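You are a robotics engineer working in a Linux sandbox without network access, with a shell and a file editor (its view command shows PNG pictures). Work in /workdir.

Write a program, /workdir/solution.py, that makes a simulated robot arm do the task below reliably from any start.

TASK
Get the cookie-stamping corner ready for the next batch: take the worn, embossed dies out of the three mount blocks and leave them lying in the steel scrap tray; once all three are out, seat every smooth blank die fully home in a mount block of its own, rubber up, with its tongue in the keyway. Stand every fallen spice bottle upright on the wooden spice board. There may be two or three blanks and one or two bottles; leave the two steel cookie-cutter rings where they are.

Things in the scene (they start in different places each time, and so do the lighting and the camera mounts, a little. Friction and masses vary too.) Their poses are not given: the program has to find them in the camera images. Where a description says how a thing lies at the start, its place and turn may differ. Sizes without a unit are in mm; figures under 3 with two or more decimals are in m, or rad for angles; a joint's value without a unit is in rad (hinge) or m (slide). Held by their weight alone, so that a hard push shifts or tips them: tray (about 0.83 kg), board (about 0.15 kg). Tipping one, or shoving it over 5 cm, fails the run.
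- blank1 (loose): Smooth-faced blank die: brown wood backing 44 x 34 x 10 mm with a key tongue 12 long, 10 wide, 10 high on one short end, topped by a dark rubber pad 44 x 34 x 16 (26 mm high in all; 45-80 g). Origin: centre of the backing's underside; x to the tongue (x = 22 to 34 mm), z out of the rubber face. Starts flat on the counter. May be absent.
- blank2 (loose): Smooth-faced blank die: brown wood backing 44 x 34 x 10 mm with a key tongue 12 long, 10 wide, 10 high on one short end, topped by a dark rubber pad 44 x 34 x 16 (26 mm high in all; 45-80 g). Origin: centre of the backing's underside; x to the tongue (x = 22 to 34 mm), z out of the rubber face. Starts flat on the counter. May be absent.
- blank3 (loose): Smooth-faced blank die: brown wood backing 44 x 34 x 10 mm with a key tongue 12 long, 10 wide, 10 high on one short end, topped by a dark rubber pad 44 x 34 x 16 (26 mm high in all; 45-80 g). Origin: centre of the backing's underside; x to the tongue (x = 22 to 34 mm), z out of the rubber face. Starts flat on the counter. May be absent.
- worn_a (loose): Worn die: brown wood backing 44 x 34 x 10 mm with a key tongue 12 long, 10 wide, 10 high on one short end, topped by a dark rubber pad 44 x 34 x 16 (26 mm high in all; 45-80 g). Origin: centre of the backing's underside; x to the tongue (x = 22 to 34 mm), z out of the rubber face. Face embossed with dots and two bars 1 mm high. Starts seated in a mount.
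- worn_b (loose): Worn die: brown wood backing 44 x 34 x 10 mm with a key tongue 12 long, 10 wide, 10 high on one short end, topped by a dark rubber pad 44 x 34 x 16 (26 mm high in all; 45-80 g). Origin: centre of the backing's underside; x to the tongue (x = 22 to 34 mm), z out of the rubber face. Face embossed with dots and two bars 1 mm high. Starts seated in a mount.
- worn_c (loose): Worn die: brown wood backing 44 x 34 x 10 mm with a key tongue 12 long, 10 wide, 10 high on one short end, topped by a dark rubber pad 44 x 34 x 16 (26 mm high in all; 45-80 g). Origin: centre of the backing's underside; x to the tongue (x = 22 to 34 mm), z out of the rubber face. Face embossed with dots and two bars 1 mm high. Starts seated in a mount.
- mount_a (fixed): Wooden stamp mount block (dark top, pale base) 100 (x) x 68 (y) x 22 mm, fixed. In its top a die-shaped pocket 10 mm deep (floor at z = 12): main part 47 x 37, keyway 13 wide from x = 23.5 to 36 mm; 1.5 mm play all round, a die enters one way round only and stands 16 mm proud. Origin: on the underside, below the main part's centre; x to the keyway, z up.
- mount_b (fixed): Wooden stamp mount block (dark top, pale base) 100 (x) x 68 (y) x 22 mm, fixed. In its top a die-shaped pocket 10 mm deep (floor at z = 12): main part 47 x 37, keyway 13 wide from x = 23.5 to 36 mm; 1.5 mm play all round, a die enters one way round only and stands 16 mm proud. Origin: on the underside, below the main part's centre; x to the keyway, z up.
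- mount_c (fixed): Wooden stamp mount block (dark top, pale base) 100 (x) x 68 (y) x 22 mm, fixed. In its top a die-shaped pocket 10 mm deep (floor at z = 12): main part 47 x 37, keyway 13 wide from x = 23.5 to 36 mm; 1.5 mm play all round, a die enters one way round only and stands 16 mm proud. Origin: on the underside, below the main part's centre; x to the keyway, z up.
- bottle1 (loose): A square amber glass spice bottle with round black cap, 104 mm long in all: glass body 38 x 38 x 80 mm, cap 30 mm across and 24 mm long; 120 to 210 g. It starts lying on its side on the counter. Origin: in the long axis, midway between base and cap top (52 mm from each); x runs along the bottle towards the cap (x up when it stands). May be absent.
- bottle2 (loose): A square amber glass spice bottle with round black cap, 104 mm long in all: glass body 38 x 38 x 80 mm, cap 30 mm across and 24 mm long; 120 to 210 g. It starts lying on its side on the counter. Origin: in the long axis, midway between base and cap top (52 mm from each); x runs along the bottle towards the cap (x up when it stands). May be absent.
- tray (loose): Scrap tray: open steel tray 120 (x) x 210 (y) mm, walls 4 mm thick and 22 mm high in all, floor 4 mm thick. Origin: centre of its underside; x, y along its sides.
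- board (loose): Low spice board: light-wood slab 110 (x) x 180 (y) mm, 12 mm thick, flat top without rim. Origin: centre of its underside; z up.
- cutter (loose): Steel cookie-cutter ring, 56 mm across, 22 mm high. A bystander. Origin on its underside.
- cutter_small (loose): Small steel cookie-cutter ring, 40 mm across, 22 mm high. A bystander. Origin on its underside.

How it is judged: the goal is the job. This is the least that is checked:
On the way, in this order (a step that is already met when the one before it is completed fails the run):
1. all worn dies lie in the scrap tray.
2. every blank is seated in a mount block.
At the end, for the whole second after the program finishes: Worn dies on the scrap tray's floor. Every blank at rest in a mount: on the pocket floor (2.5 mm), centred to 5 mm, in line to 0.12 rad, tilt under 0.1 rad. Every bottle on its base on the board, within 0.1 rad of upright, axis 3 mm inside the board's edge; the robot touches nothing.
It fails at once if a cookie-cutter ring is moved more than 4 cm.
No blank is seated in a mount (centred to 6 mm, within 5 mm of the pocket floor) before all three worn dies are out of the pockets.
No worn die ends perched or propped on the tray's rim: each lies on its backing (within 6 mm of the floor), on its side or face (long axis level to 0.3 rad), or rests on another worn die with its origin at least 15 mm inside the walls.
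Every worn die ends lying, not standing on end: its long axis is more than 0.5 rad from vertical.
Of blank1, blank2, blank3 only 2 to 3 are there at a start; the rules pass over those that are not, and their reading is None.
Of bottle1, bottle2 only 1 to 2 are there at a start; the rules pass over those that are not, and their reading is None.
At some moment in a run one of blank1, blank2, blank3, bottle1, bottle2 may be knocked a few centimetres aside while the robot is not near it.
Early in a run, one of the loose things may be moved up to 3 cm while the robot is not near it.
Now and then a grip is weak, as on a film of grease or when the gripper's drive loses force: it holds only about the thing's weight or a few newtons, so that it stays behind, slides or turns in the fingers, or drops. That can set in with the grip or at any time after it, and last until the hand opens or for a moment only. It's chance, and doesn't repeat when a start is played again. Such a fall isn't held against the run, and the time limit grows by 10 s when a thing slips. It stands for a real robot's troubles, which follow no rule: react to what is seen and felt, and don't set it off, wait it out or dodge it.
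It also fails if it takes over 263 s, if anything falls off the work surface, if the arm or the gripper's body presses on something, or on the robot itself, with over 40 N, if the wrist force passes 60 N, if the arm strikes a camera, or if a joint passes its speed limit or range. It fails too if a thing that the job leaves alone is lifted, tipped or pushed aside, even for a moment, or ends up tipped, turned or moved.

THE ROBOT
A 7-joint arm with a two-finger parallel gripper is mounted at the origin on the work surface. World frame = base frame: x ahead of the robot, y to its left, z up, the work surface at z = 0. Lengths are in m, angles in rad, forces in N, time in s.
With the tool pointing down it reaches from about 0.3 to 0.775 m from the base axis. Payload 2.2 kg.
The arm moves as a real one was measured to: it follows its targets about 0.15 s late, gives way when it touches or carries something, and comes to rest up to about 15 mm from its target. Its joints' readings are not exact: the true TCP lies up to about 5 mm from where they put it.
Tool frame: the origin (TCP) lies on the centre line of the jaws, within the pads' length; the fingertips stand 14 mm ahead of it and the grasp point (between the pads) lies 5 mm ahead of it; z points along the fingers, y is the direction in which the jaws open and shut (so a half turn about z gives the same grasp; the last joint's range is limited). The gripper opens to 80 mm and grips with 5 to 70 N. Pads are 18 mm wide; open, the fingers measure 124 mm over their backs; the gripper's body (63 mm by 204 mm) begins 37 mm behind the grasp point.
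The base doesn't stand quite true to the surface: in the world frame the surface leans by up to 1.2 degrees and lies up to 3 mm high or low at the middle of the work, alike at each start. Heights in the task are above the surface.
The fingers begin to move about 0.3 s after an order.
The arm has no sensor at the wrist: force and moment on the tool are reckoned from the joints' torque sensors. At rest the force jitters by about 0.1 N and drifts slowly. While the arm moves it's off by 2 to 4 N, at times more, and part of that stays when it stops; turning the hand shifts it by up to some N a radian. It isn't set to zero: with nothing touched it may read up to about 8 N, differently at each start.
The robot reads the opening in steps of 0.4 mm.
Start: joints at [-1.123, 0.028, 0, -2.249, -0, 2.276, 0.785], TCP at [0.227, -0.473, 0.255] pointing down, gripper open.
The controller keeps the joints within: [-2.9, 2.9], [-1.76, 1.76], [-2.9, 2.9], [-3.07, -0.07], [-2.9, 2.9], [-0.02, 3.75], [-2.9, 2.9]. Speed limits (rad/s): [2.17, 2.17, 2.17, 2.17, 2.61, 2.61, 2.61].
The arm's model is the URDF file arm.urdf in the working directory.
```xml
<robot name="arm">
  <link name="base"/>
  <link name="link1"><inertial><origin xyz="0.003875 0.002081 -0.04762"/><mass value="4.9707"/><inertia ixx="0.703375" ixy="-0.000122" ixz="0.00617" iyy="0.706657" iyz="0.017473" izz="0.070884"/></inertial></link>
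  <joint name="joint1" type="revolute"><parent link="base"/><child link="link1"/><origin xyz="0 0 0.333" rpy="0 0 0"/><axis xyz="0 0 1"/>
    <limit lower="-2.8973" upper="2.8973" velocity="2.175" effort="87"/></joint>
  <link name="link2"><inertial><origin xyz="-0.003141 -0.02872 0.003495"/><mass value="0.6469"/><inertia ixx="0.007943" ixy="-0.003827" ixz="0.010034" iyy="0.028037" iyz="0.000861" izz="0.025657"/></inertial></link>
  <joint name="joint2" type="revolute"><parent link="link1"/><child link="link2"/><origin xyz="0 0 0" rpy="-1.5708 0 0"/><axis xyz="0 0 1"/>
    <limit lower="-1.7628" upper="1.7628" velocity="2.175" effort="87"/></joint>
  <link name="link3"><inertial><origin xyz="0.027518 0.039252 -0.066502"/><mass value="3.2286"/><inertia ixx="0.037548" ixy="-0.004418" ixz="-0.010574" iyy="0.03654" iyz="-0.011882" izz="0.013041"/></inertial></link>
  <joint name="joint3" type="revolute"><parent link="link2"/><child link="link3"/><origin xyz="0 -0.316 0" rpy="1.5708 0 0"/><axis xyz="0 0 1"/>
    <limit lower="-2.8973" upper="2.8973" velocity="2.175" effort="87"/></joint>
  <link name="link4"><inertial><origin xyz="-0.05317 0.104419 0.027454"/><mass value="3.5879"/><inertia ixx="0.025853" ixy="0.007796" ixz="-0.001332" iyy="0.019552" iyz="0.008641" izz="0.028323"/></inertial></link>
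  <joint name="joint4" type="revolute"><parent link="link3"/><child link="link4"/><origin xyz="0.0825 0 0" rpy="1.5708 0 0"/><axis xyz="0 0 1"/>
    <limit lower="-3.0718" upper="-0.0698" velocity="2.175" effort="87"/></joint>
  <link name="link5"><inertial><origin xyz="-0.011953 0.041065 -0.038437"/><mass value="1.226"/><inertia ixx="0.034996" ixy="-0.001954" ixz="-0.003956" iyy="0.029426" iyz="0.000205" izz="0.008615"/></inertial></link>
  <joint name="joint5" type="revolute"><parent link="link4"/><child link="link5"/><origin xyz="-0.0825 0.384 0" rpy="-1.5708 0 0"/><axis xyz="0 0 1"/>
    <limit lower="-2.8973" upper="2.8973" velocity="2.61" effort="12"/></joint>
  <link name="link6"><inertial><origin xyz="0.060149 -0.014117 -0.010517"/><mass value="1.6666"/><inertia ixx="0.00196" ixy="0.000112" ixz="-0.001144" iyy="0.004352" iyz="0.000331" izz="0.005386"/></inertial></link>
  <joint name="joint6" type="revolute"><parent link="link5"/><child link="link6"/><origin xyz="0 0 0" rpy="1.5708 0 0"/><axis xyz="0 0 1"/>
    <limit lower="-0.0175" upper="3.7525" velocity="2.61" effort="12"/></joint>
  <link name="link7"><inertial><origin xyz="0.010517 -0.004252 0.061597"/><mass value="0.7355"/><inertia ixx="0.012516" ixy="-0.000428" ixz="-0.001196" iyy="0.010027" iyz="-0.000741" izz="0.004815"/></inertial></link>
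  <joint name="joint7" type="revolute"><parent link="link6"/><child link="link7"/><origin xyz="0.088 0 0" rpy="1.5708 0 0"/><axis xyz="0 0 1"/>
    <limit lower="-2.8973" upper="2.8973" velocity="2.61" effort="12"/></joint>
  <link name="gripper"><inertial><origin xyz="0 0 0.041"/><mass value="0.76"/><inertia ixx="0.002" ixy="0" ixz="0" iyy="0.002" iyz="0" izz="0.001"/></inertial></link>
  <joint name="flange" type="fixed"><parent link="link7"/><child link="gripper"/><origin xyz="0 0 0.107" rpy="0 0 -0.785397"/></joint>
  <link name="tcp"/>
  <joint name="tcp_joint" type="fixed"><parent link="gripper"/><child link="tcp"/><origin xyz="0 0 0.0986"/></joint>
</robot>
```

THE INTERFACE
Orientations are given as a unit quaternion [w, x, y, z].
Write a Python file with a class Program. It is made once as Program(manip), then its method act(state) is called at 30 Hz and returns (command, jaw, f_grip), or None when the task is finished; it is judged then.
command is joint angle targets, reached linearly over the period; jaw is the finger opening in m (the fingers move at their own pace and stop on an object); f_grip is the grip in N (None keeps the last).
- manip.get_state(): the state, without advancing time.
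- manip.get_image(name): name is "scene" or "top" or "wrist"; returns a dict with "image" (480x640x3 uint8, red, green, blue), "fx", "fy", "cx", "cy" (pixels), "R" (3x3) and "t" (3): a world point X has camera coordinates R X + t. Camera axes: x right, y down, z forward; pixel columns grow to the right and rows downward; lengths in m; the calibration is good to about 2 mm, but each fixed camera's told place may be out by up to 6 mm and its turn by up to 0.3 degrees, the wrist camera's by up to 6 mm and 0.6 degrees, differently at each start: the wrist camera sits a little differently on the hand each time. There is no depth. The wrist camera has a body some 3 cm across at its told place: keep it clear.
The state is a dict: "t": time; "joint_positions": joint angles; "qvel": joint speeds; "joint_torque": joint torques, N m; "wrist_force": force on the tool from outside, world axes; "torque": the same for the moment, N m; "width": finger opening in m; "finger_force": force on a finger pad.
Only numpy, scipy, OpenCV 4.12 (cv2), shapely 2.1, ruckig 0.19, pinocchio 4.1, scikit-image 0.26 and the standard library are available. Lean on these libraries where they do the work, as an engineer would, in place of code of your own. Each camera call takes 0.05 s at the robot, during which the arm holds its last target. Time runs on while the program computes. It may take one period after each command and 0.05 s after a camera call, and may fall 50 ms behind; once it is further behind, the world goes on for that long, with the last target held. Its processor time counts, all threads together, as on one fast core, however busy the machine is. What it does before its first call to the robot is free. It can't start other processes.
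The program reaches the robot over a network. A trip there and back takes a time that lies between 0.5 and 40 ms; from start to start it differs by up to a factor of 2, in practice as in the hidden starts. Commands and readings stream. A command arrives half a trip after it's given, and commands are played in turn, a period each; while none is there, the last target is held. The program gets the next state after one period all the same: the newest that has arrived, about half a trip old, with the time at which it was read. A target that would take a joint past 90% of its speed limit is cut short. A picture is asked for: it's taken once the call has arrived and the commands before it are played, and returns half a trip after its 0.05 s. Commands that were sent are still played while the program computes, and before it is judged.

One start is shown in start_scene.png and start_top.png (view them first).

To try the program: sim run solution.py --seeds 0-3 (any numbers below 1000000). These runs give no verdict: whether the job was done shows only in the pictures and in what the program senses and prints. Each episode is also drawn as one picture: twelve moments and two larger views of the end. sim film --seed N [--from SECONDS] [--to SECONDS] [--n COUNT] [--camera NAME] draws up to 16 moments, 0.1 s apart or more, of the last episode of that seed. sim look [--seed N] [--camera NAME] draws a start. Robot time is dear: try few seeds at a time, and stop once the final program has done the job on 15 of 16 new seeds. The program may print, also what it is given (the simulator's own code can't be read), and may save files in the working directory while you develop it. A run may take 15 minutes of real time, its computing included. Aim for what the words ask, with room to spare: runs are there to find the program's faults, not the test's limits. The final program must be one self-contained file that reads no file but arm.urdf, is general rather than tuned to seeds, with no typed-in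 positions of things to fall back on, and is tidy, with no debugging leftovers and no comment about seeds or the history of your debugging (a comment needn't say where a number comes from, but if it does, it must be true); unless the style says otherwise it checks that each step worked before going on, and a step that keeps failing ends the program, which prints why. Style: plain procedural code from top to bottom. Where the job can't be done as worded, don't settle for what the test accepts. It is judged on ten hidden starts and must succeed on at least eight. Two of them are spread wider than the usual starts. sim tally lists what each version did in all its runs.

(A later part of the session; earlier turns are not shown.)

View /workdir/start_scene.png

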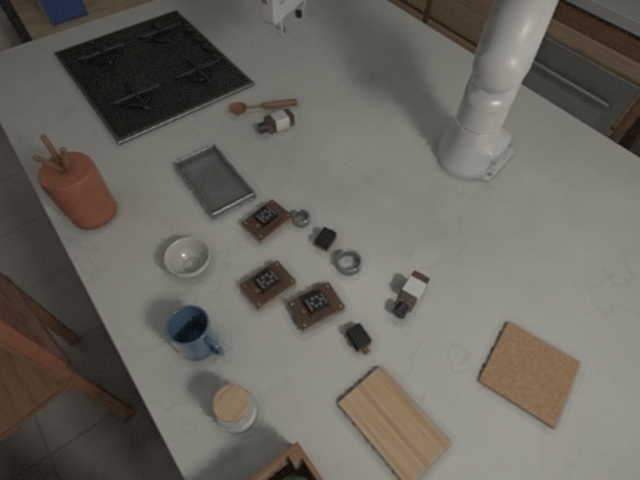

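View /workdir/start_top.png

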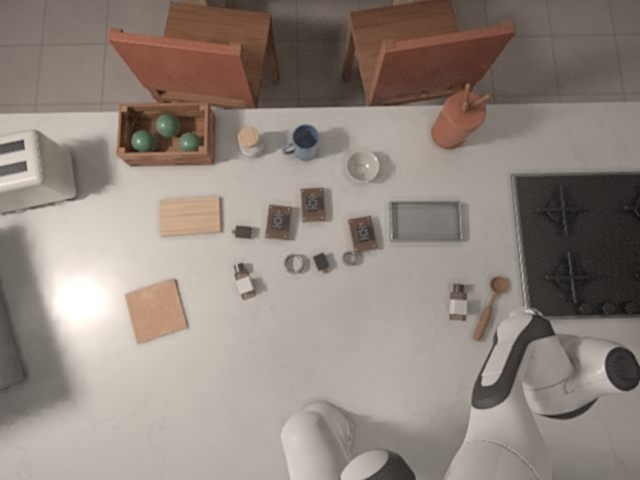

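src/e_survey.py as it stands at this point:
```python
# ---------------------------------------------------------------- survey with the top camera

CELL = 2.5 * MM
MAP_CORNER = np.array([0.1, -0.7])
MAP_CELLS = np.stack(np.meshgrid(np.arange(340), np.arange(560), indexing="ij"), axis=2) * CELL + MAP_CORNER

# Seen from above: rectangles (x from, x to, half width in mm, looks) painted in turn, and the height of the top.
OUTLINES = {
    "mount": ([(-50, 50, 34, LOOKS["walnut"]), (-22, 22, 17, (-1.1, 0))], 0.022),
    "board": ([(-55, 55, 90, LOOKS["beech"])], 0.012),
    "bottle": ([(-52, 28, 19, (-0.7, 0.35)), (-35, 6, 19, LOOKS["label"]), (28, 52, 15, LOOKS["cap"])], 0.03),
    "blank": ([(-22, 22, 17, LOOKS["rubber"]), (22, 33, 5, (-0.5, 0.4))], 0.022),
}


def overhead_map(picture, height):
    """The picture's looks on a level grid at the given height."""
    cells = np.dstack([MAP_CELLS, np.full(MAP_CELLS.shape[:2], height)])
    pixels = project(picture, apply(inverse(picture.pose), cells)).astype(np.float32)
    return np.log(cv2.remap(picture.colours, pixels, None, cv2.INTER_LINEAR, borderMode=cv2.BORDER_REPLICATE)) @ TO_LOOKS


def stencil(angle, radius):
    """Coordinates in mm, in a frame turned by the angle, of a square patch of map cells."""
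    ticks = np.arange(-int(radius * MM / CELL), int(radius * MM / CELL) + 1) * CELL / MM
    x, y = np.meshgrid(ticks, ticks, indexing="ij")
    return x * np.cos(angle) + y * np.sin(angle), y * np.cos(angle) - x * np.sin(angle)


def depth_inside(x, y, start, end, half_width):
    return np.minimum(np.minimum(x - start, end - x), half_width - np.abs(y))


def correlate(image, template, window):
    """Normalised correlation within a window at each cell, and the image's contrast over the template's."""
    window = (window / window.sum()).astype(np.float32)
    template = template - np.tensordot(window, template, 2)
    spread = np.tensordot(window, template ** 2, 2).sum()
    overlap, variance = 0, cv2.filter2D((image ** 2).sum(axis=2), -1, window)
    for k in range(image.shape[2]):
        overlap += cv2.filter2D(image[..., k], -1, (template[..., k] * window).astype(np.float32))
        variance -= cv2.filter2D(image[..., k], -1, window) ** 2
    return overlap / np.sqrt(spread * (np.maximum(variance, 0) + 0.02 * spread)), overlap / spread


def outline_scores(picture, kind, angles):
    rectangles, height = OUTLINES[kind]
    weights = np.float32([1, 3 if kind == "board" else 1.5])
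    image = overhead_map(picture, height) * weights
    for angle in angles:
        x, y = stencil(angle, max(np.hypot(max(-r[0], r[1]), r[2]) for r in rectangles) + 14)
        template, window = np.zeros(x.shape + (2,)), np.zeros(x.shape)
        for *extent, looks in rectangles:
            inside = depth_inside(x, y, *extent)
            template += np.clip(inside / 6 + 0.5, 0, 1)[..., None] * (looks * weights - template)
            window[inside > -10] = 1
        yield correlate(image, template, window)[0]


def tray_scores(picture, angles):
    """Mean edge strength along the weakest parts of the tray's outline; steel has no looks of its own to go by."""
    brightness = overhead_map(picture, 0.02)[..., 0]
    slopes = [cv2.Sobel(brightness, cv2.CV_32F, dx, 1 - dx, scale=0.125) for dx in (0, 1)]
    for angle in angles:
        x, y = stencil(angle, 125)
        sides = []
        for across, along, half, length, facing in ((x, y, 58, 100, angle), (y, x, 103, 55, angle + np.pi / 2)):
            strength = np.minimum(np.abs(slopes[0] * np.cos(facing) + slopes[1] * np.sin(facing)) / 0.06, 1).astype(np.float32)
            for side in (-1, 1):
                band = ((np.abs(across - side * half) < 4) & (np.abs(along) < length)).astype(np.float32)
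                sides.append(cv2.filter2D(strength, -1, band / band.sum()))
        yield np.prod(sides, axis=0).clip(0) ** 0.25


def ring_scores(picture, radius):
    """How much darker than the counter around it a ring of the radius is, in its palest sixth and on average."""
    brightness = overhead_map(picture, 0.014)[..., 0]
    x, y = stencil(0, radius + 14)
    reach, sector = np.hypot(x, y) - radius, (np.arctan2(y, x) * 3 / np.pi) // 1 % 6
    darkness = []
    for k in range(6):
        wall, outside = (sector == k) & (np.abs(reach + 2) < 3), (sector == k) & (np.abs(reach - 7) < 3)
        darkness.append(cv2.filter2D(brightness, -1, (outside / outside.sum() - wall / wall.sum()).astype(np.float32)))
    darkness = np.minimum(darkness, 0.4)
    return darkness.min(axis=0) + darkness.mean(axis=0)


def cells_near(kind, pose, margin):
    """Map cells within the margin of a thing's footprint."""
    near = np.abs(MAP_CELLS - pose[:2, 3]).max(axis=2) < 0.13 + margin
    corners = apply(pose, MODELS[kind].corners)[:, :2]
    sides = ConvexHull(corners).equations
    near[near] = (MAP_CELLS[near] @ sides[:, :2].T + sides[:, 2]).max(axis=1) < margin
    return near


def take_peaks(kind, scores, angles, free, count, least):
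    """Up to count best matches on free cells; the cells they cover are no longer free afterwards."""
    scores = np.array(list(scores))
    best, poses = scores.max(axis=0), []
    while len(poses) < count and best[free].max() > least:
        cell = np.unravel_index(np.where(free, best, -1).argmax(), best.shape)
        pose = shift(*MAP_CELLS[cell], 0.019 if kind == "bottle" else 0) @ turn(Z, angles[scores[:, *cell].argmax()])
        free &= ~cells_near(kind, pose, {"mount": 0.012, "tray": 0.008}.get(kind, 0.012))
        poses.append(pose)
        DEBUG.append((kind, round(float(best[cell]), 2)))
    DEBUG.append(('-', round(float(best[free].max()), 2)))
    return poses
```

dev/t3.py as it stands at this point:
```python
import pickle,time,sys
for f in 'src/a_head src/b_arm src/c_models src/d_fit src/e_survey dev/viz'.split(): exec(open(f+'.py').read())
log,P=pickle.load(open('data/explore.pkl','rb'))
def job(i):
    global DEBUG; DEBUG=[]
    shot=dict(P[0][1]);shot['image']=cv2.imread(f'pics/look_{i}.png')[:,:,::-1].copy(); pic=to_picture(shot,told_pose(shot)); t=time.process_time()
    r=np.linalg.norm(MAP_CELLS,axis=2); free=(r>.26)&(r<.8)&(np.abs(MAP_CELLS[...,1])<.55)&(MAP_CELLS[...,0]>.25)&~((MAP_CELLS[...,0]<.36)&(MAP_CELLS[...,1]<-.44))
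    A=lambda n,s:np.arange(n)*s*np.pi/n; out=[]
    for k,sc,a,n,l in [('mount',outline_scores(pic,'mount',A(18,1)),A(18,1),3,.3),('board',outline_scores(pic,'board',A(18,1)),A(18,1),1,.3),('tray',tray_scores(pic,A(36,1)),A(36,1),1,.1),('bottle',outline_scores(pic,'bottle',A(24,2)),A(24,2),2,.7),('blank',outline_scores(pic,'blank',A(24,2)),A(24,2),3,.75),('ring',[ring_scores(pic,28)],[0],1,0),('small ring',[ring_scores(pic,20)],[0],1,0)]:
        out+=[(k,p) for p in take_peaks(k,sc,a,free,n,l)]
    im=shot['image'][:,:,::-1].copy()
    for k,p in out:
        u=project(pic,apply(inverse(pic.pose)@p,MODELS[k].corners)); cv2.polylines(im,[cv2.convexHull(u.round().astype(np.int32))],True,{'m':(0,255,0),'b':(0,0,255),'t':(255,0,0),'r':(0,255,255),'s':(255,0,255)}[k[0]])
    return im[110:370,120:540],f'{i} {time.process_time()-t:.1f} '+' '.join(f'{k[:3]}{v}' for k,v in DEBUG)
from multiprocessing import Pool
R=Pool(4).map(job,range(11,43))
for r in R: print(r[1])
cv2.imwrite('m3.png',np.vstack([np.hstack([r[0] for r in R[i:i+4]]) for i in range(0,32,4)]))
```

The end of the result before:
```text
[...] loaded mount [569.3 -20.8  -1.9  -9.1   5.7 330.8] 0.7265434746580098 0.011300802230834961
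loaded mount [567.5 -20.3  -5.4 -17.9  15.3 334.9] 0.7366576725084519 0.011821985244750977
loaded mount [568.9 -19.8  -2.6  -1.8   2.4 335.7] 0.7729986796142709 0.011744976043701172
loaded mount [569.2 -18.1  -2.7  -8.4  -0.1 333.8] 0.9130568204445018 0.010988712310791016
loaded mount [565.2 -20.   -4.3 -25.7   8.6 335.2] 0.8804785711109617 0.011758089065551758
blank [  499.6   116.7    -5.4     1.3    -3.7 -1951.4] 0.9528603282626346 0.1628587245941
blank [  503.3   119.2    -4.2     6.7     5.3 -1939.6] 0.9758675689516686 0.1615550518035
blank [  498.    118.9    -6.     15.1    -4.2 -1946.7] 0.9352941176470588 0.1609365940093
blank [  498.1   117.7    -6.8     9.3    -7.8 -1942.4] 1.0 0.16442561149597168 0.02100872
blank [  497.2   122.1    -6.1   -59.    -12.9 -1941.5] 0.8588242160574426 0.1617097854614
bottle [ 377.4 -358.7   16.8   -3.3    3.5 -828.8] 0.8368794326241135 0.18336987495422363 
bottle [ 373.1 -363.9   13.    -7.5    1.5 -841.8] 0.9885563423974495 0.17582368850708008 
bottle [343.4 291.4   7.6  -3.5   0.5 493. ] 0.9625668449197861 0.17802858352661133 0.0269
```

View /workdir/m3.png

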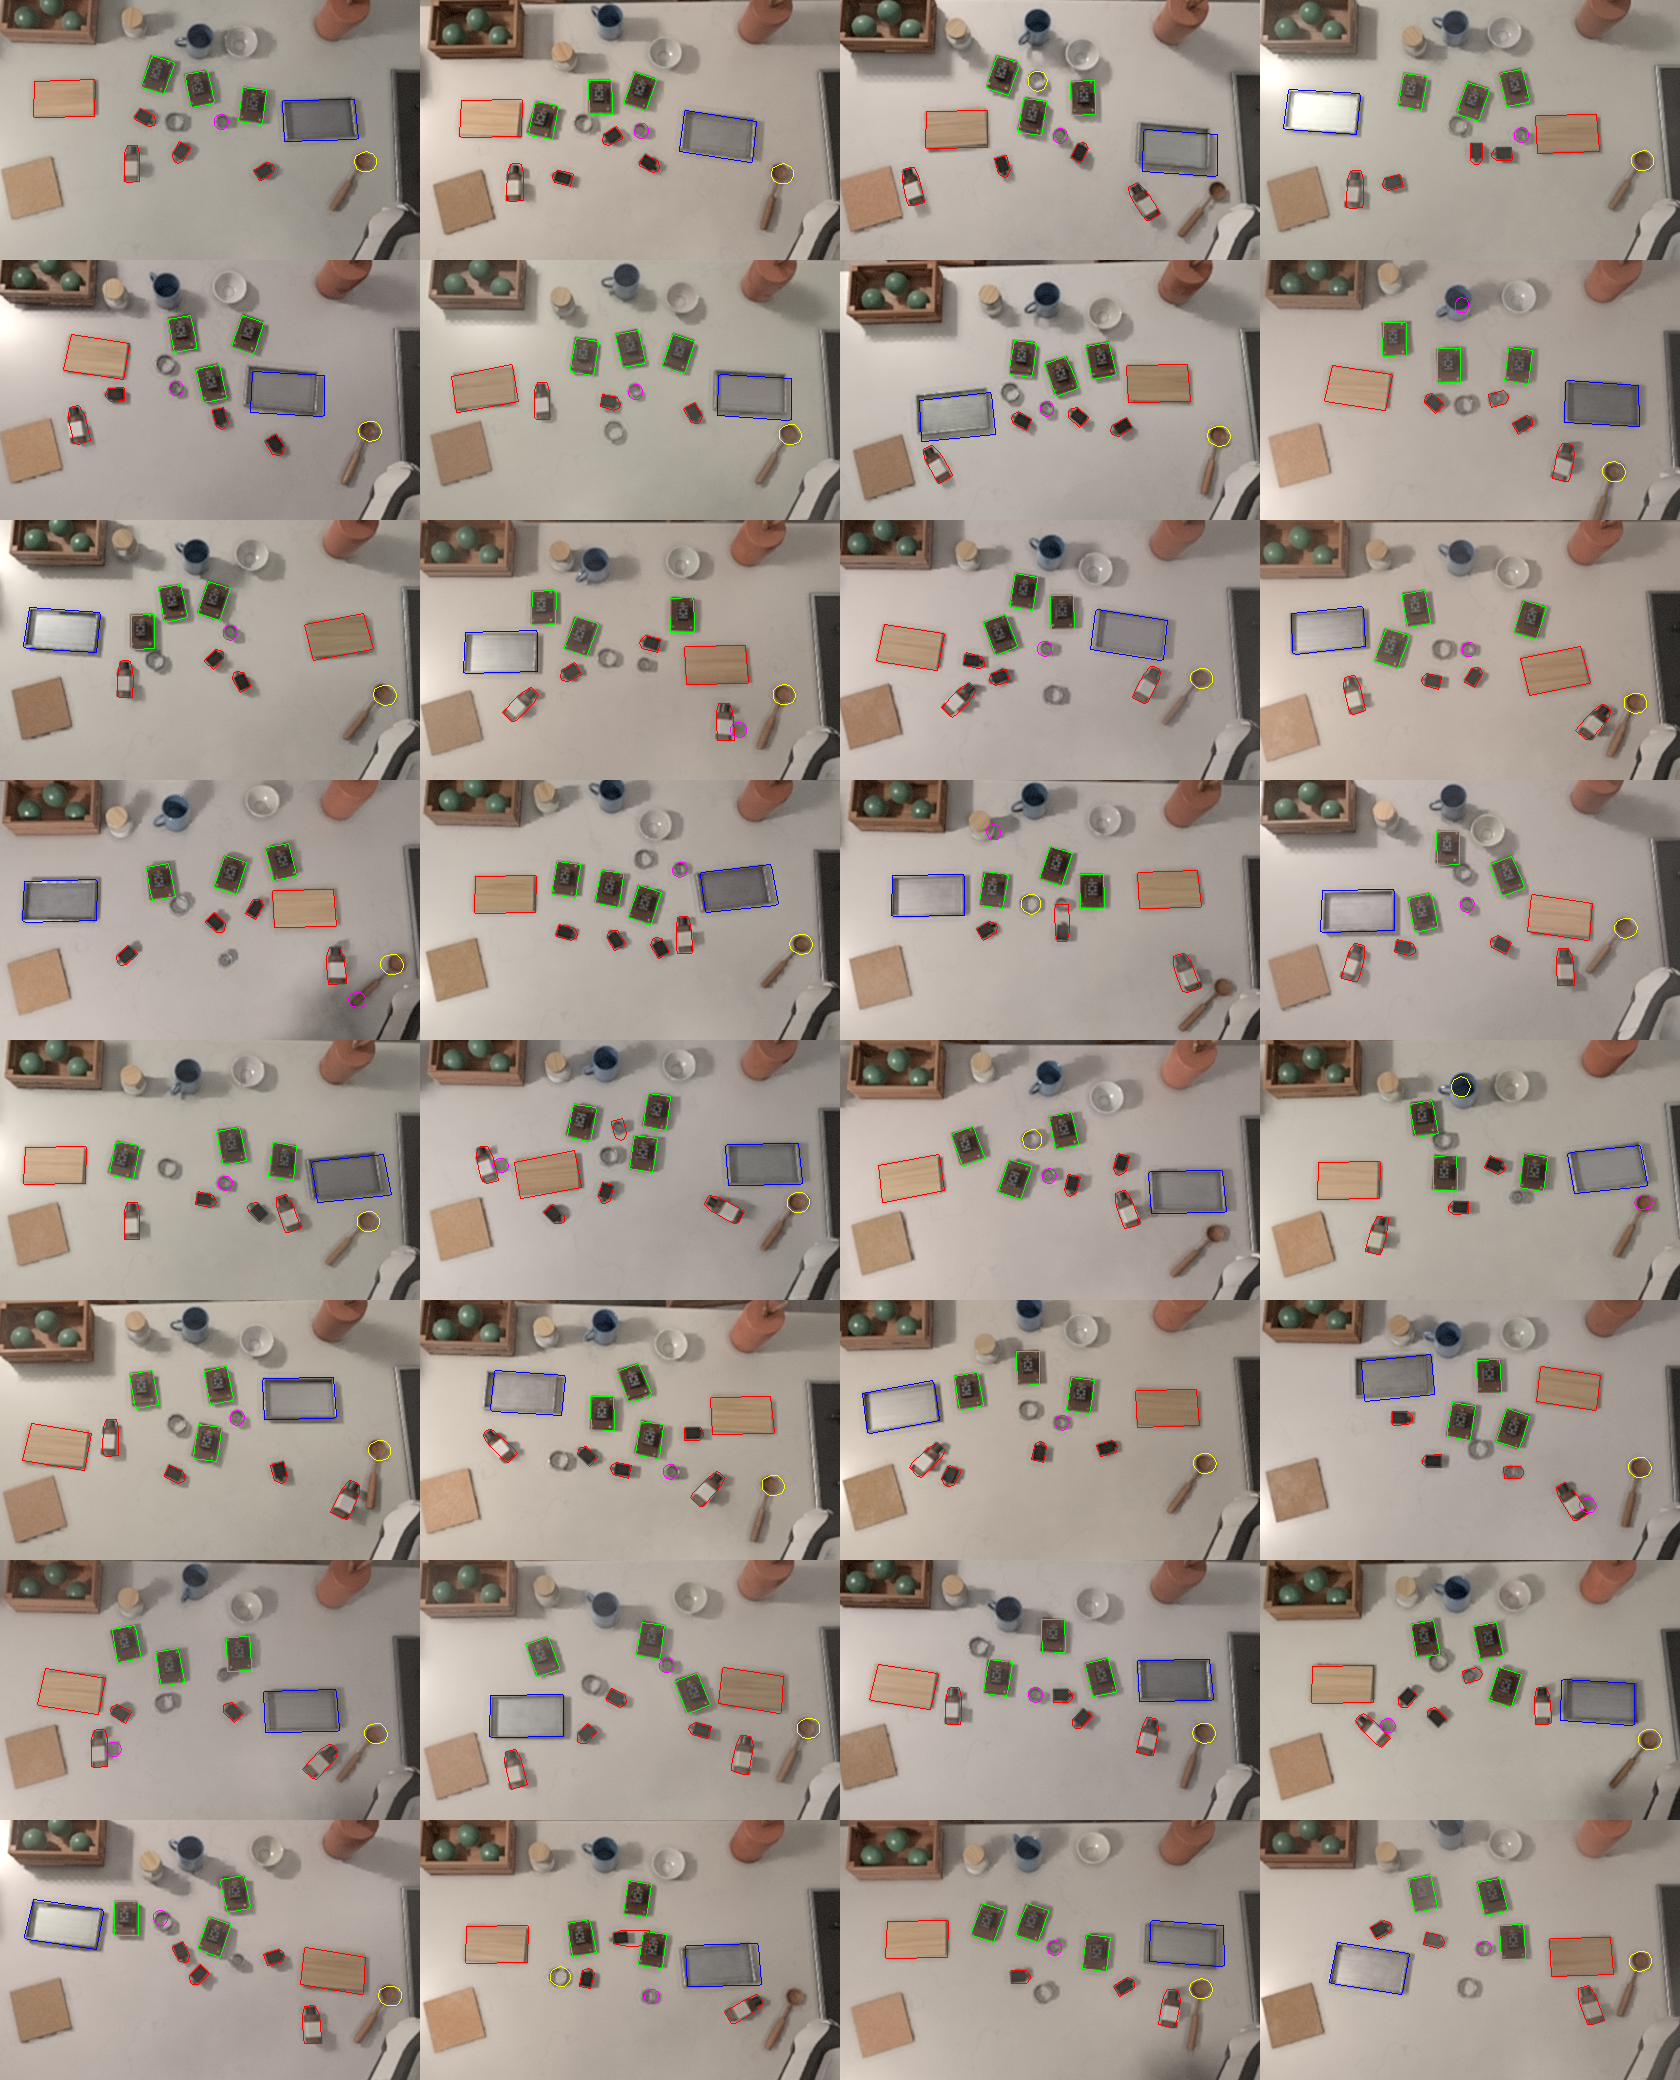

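```bash
cd /workdir; cat > src/e_survey.py <<'EOF'
# ---------------------------------------------------------------- survey with the top camera

CELL = 3 * MM
MAP_CORNER = np.array([0.15, -0.66])
MAP_CELLS = np.stack(np.meshgrid(np.arange(250), np.arange(440), indexing="ij"), axis=2) * CELL + MAP_CORNER
IN_REACH = np.abs(np.linalg.norm(MAP_CELLS, axis=2) - 0.54) < 0.26

# Seen from above: rectangles painted in turn (x from, x to, half width, looks), the margin of counter around them
# (all in mm), the height of the top, and the weight of warmth against brightness.
OUTLINES = {
    "mount": ([(-50, 50, 34, LOOKS["walnut"]), (-22, 22, 17, (-1.1, 0))], 10, 0.022, 1.5),
    "board": ([(-55, 55, 90, LOOKS["beech"])], 10, 0.012, 3),
    "bottle": ([(-52, 28, 19, (-0.8, 0.3)), (-35, 6, 19, LOOKS["label"]), (28, 52, 15, LOOKS["cap"])], 3, 0.033, 3),
    "blank": ([(-22, 22, 17, LOOKS["rubber"]), (22, 33, 5, (-0.5, 0.4))], 10, 0.022, 1.5),
}


def overhead_map(picture, height):
    """The picture's looks on a level grid at the given height."""
    cells = np.dstack([MAP_CELLS, np.full(MAP_CELLS.shape[:2], height)])
    pixels = project(picture, apply(inverse(picture.pose), cells)).astype(np.float32)
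    return np.log(cv2.remap(picture.colours, pixels, None, cv2.INTER_LINEAR, borderMode=cv2.BORDER_REPLICATE)) @ TO_LOOKS


def stencil(angle, radius):
    """Coordinates in mm, in a frame turned by the angle, of a square patch of map cells."""
    ticks = np.arange(-int(radius * MM / CELL), int(radius * MM / CELL) + 1) * CELL / MM
    x, y = np.meshgrid(ticks, ticks, indexing="ij")
    return x * np.cos(angle) + y * np.sin(angle), y * np.cos(angle) - x * np.sin(angle)


def correlate(image, template, window):
    """Normalised correlation within a window at each cell, marked down where the image is much fainter."""
    window = (window / window.sum()).astype(np.float32)
    template = template - np.tensordot(window, template, 2)
    spread = float(np.tensordot(window, template ** 2, 2).sum())
    overlap, variance = 0, cv2.filter2D(image[0] ** 2 + image[1] ** 2, -1, window)
    for k, channel in enumerate(image):
        overlap += cv2.filter2D(channel, -1, (template[..., k] * window).astype(np.float32))
        variance -= cv2.filter2D(channel, -1, window) ** 2
    return overlap / np.sqrt(spread * (np.maximum(variance, 0) + 0.04 * spread))


def outline_scores(picture, kind, angles):
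    rectangles, margin, height, warmth = OUTLINES[kind]
    weights = np.float32([1, warmth])
    image = cv2.split(overhead_map(picture, height) * weights)
    for angle in angles:
        x, y = stencil(angle, max(np.hypot(max(-r[0], r[1]), r[2]) for r in rectangles) + 1.4 * margin)
        template, window = np.zeros(x.shape + (2,)), np.zeros(x.shape)
        for start, end, half_width, looks in rectangles:
            inside = np.minimum(np.minimum(x - start, end - x), half_width - np.abs(y))
            template += np.clip(inside / 8 + 0.5, 0, 1)[..., None] * (looks * weights - template)
            window[inside > -margin] = 1
        yield correlate(image, template, window)


def slopes_of(channel):
    return [cv2.Sobel(channel, cv2.CV_32F, dx, 1 - dx, scale=0.125) for dx in (0, 1)]


def tray_scores(picture, angles):
    """Edge strength along all four walls of the tray; steel has no looks of its own to go by."""
    slopes = slopes_of(overhead_map(picture, 0.02)[..., 0])
    for angle in angles:
        x, y = stencil(angle, 125)
        score = 1
        for across, along, half, length, facing in ((x, y, 58, 100, angle), (y, x, 103, 55, angle + np.pi / 2)):
            strength = np.minimum(np.abs(slopes[0] * np.cos(facing) + slopes[1] * np.sin(facing)) / 0.08, 1)
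            for side in (-1, 1):
                wall = ((np.abs(across - side * half) < 4) & (np.abs(along) < length)).astype(np.float32)
                score *= cv2.filter2D(strength.astype(np.float32), -1, wall / wall.sum()).clip(0) ** 0.25
        yield score


def covered(picture, things, margin):
    """Map cells that the things hide from the camera, widened by the margin."""
    mask = np.zeros(MAP_CELLS.shape[:2], np.uint8)
    eye = picture.pose[:3, 3]
    for thing in things:
        corners = apply(thing.pose, MODELS[thing.kind].corners)
        shadow = eye[:2] + (corners[:, :2] - eye[:2]) * eye[2] / (eye[2] - corners[:, 2:])
        cv2.fillConvexPoly(mask, cv2.convexHull(np.int32(np.round((shadow - MAP_CORNER) / CELL))[:, ::-1].copy()), 1)
    return widened(mask, margin / CELL) > 0


def widened(image, radius):
    return cv2.dilate(image, cv2.getStructuringElement(cv2.MORPH_ELLIPSE, (2 * round(radius) + 1,) * 2))


def hidden_by_arm(picture):
    """Map cells behind the arm from the elbow on."""
    mask = np.zeros(MAP_CELLS.shape[:2], np.uint8)
    eye, hand = picture.pose[:3, 3], tool()[:3, 3]
    joints = np.array([ARM_DATA.oMi[k].translation for k in (4, 5, 7)] + [hand])
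    cells = (eye[:2] + (joints[:, :2] - eye[:2]) * eye[2] / (eye[2] - joints[:, 2:]) - MAP_CORNER) / CELL
    cv2.polylines(mask, [np.int32(cells)[:, ::-1].copy()], False, 1, round(0.17 / CELL))
    return mask > 0


def detect(picture, kind, count, least):
    """Adds to the world up to count things of a kind that score above least and lie clear of the known things."""
    angles = np.arange(0, np.pi, np.pi / 20) if kind in ("mount", "board", "tray") else np.arange(0, 2 * np.pi, np.pi / 12)
    scores = np.array(list(tray_scores(picture, angles) if kind == "tray" else outline_scores(picture, kind, angles)))
    best, found = scores.max(axis=0) * (IN_REACH & ~hidden_by_arm(picture)), []
    while len(found) < count:
        best[covered(picture, [t for t in world.things if t.kind != "board" or kind in ("board", "tray")], 0.012)] = 0
        cell = np.unravel_index(best.argmax(), best.shape)
        DEBUG.append((kind, round(float(best[cell]), 2)))
        if best[cell] < least:
            break
        angle = angles[scores[:, cell[0], cell[1]].argmax()]
        pose = counter_at(*MAP_CELLS[cell]) @ shift(z=0.019 if kind == "bottle" else 0) @ turn(Z, angle)
        found.append(add_thing(kind, pose))
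    return found


def map_clutter(picture):
    """Marks what isn't counter or a known thing. What is coloured may be crockery, and so is taken to be tall."""
    looks = overhead_map(picture, 0)
    unknown = ~covered(picture, world.things, 0.018) & ~hidden_by_arm(picture)
    edges = unknown & (np.hypot(*slopes_of(looks[..., 0])) > 0.045)
    coloured = unknown & (np.abs(looks[..., 1] - np.median(looks[..., 1])) > 0.16)
    coloured = cv2.morphologyEx(np.uint8(coloured), cv2.MORPH_OPEN, np.ones((3, 3), np.uint8))
    world.low_clutter = edges | (coloured > 0)
    world.tall_clutter = world.low_clutter & (widened(coloured, 0.04 / CELL) > 0)


def top_picture():
    shot = robot.manip.get_image("top")
    return to_picture(shot, told_pose(shot))


def add_thing(kind, pose):
    thing = SimpleNamespace(kind=kind, pose=pose, seen=False, handled=False, done=False)
    world.things.append(thing)
    return thing


def things_of(*kinds):
    return [thing for thing in world.things if thing.kind in kinds]


def counter_at(x, y):
    """The pose of the counter's surface at a place, from a plane through the heights measured so far."""
    spots = np.array(world.levels).reshape(-1, 3)
    A = np.c_[spots[:, 0] - 0.5, spots[:, 1], np.ones(len(spots))] / (2 * MM)
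    slope_x, slope_y, middle = np.linalg.solve(A.T @ A + np.diag(1 / np.array([0.012, 0.012, 0.005]) ** 2),
                                               A.T @ spots[:, 2] / (2 * MM))
    return shift(x, y, middle + slope_x * (x - 0.5) + slope_y * y) @ turn((slope_y, -slope_x, 0))


EOF
cat > dev/t3.py <<'EOF'
import pickle,time,sys
for f in 'src/a_head src/b_arm src/c_models src/d_fit src/e_survey dev/viz'.split(): exec(open(f+'.py').read())
log,P=pickle.load(open('data/explore.pkl','rb'))
def job(i):
    global DEBUG; DEBUG=[]; world.things=[];world.levels=[];robot.state=log[0][0]
    shot=dict(P[0][1]);shot['image']=cv2.imread(f'pics/look_{i}.png')[:,:,::-1].copy(); pic=to_picture(shot,told_pose(shot)); t=time.process_time()
    for k,n,l in [('mount',3,.3),('board',1,.3),('tray',1,.1),('bottle',2,.76),('blank',3,.76)]: detect(pic,k,n,l)
    map_clutter(pic);t=time.process_time()-t
    px=project(pic,apply(inverse(pic.pose),np.dstack([MAP_CELLS,MAP_CELLS[...,0]*0]))).astype(np.float32)
    im=cv2.remap(shot['image'][:,:,::-1].copy(),px,None,1)
    im[world.low_clutter]=(0,255,255);im[world.tall_clutter]=(255,0,255);im[hidden_by_arm(pic)]//=2
    for th in world.things:
        u=(apply(th.pose,MODELS[th.kind].corners)[:,:2]-MAP_CORNER)/CELL; cv2.polylines(im,[cv2.convexHull(u[:,::-1].round().astype(np.int32).copy())],True,{'m':(0,255,0),'b':(0,0,255),'t':(255,0,0)}[th.kind[0]])
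    return im[::-1,::-1],f'{i} {t:.1f} '+' '.join(f'{k[:3]}{v}' for k,v in DEBUG)
from multiprocessing import Pool
R=Pool(4).map(job,range(11,43))
for r in R: print(r[1])
cv2.imwrite('m3.png',np.vstack([np.hstack([r[0] for r in R[i:i+4]]) for i in range(0,32,4)]))
EOF
export OMP_NUM_THREADS=1; python dev/t3.py
```

View /workdir/m3.png

```text
11 2.8 mou0.87 mou0.85 mou0.8 boa0.83 tra0.79 bot0.77 bot0.68 bla0.87 bla0.87 bla0.85
12 2.8 mou0.86 mou0.83 mou0.79 boa0.8 tra0.74 bot0.78 bot0.64 bla0.91 bla0.9 bla0.89
13 2.8 mou0.82 mou0.81 mou0.78 boa0.8 tra0.75 bot0.91 bot0.85 bla0.91 bla0.89 bla0.7
14 2.8 mou0.82 mou0.81 mou0.8 boa0.86 tra0.82 bot0.76 bla0.88 bla0.87 bla0.84
15 2.8 mou0.81 mou0.8 mou0.75 boa0.8 tra0.84 bot0.78 bot0.62 bla0.91 bla0.9 bla0.87
16 2.8 mou0.84 mou0.82 mou0.77 boa0.8 tra0.67 bot0.74 bla0.88 bla0.86 bla0.78
17 2.8 mou0.86 mou0.86 mou0.82 boa0.86 tra0.85 bot0.85 bot0.67 bla0.93 bla0.93 bla0.93
18 2.8 mou0.83 mou0.81 mou0.79 boa0.79 tra0.73 bot0.82 bot0.65 bla0.87 bla0.84 bla0.69
19 2.7 mou0.82 mou0.8 mou0.78 boa0.82 tra0.88 bot0.76 bla0.92 bla0.91 bla0.74
20 2.7 mou0.85 mou0.82 mou0.79 boa0.85 tra0.82 bot0.8 bot0.8 bla0.92 bla0.83 bla0.67
21 2.8 mou0.87 mou0.86 mou0.85 boa0.82 tra0.66 bot0.83 bot0.83 bla0.89 bla0.87 bla0.7
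22 2.8 mou0.85 mou0.81 mou0.77 boa0.85 tra0.72 bot0.84 bot0.78 bla0.89 bla0.87 bla0.6
23 2.8 mou0.86 mou0.85 mou0.82 boa0.82 tra0.92 bot0.85 bot0.64 bla0.93 bla0.9 bla0.9
24 2.7 mou0.89 mou0.87 mou0.85 boa0.87 tra0.81 bot0.83 bot0.66 bla0.92 bla0.91 bla0.91
25 2.8 mou0.86 mou0.85 mou0.82 boa0.86 tra0.85 bot0.79 bot0.67 bla0.89 bla0.87 bla0.66
26 2.7 mou0.8 mou0.79 mou0.73 boa0.8 tra0.92 bot0.8 bot0.72 bla0.87 bla0.83 bla0.71
27 2.7 mou0.86 mou0.83 mou0.8 boa0.81 tra0.75 bot0.86 bot0.82 bla0.9 bla0.86 bla0.65
28 2.8 mou0.85 mou0.85 mou0.8 boa0.84 tra0.82 bot0.87 bot0.78 bla0.89 bla0.88 bla0.72
29 2.7 mou0.86 mou0.83 mou0.83 boa0.81 tra0.78 bot0.85 bot0.59 bla0.92 bla0.92 bla0.63
30 2.8 mou0.87 mou0.84 mou0.79 boa0.82 tra0.71 bot0.81 bot0.64 bla0.93 bla0.91 bla0.72
31 2.8 mou0.81 mou0.81 mou0.76 boa0.77 tra0.9 bot0.83 bot0.78 bla0.91 bla0.86 bla0.7
32 2.8 mou0.85 mou0.81 mou0.81 boa0.83 tra0.73 bot0.84 bot0.79 bla0.92 bla0.91 bla0.88
33 2.7 mou0.86 mou0.82 mou0.81 boa0.82 tra0.87 bot0.81 bot0.59 bla0.91 bla0.89 bla0.86
34 2.8 mou0.86 mou0.85 mou0.85 boa0.84 tra0.74 bot0.89 bot0.58 bla0.92 bla0.87 bla0.71
35 2.8 mou0.82 mou0.8 mou0.8 boa0.81 tra0.82 bot0.83 bot0.78 bla0.86 bla0.82 bla0.6
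36 2.8 mou0.81 mou0.79 mou0.74 boa0.79 tra0.94 bot0.81 bot0.76 bla0.87 bla0.84 bla0.83
37 2.8 mou0.84 mou0.84 mou0.8 boa0.78 tra0.79 bot0.85 bot0.79 bla0.89 bla0.89 bla0.67
38 2.8 mou0.89 mou0.88 mou0.85 boa0.8 tra0.79 bot0.83 bot0.8 bla0.92 bla0.91 bla0.73
39 2.8 mou0.83 mou0.76 mou0.75 boa0.83 tra0.95 bot0.86 bot0.68 bla0.88 bla0.86 bla0.83
40 2.8 mou0.88 mou0.87 mou0.85 boa0.78 tra0.8 bot0.81 bot0.68 bla0.92 bla0.92 bla0.65
41 2.9 mou0.85 mou0.84 mou0.82 boa0.83 tra0.69 bot0.88 bot0.65 bla0.88 bla0.87 bla0.65
42 2.8 mou0.86 mou0.84 mou0.73 boa0.82 tra0.75 bot0.85 bot0.7 bla0.87 bla0.78 bla0.59
```

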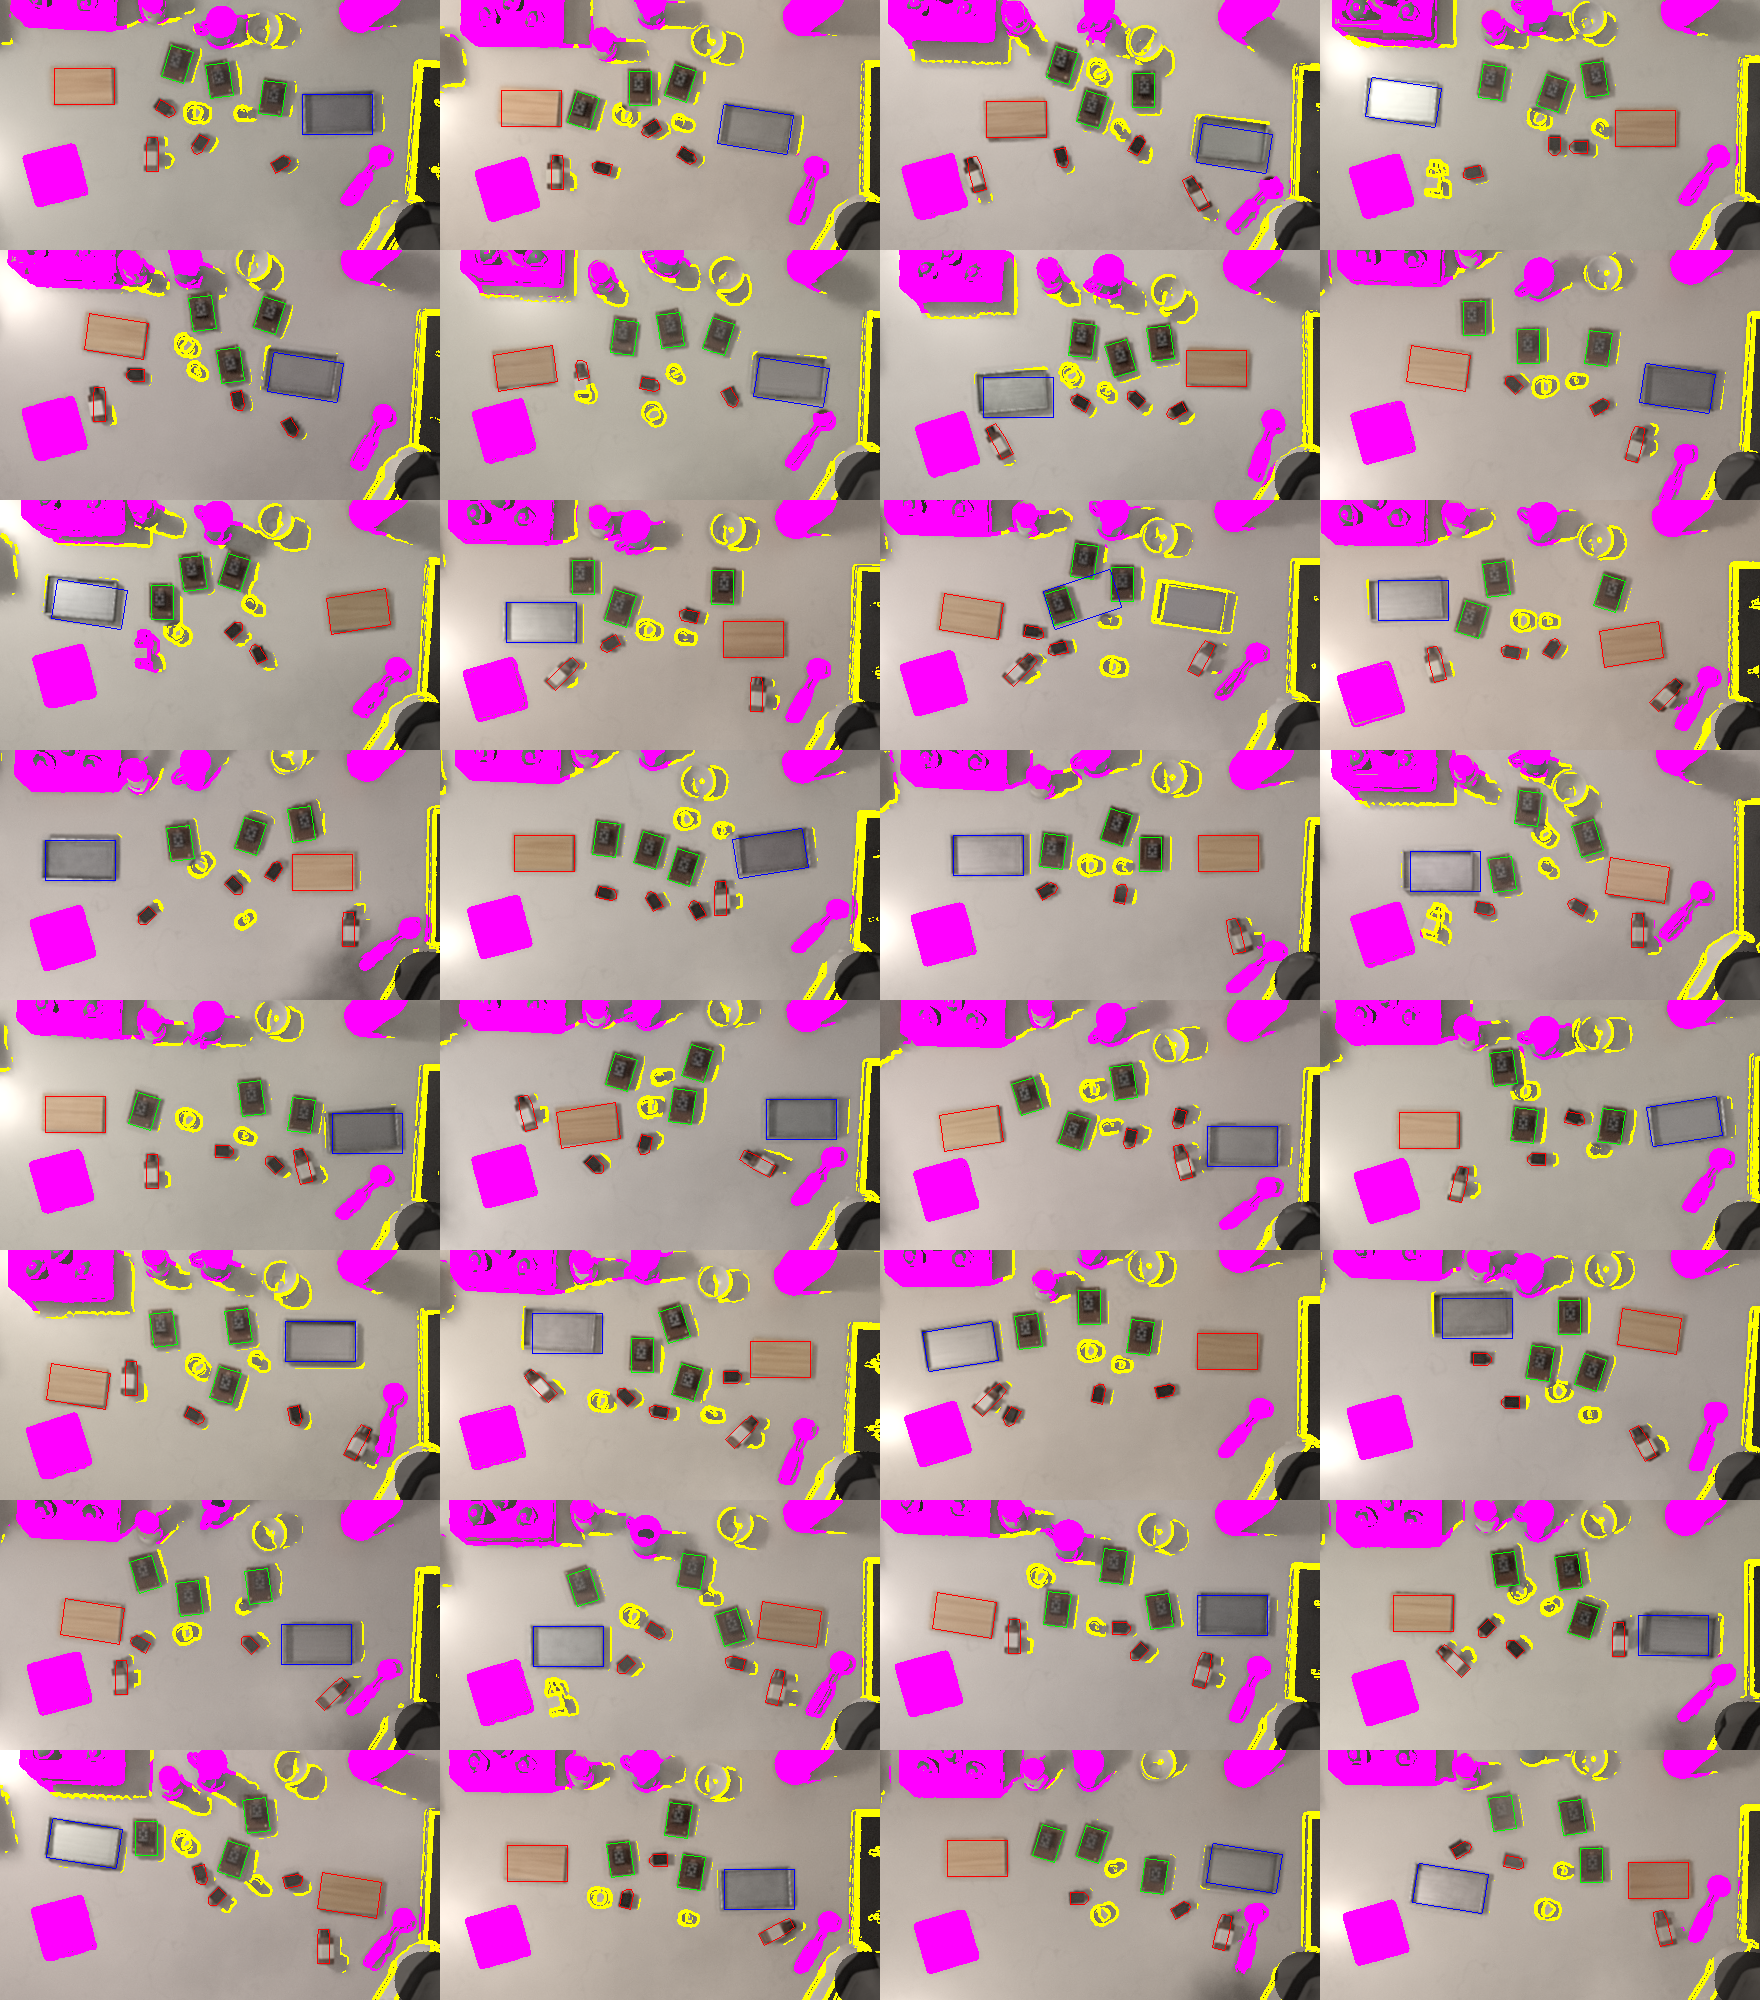

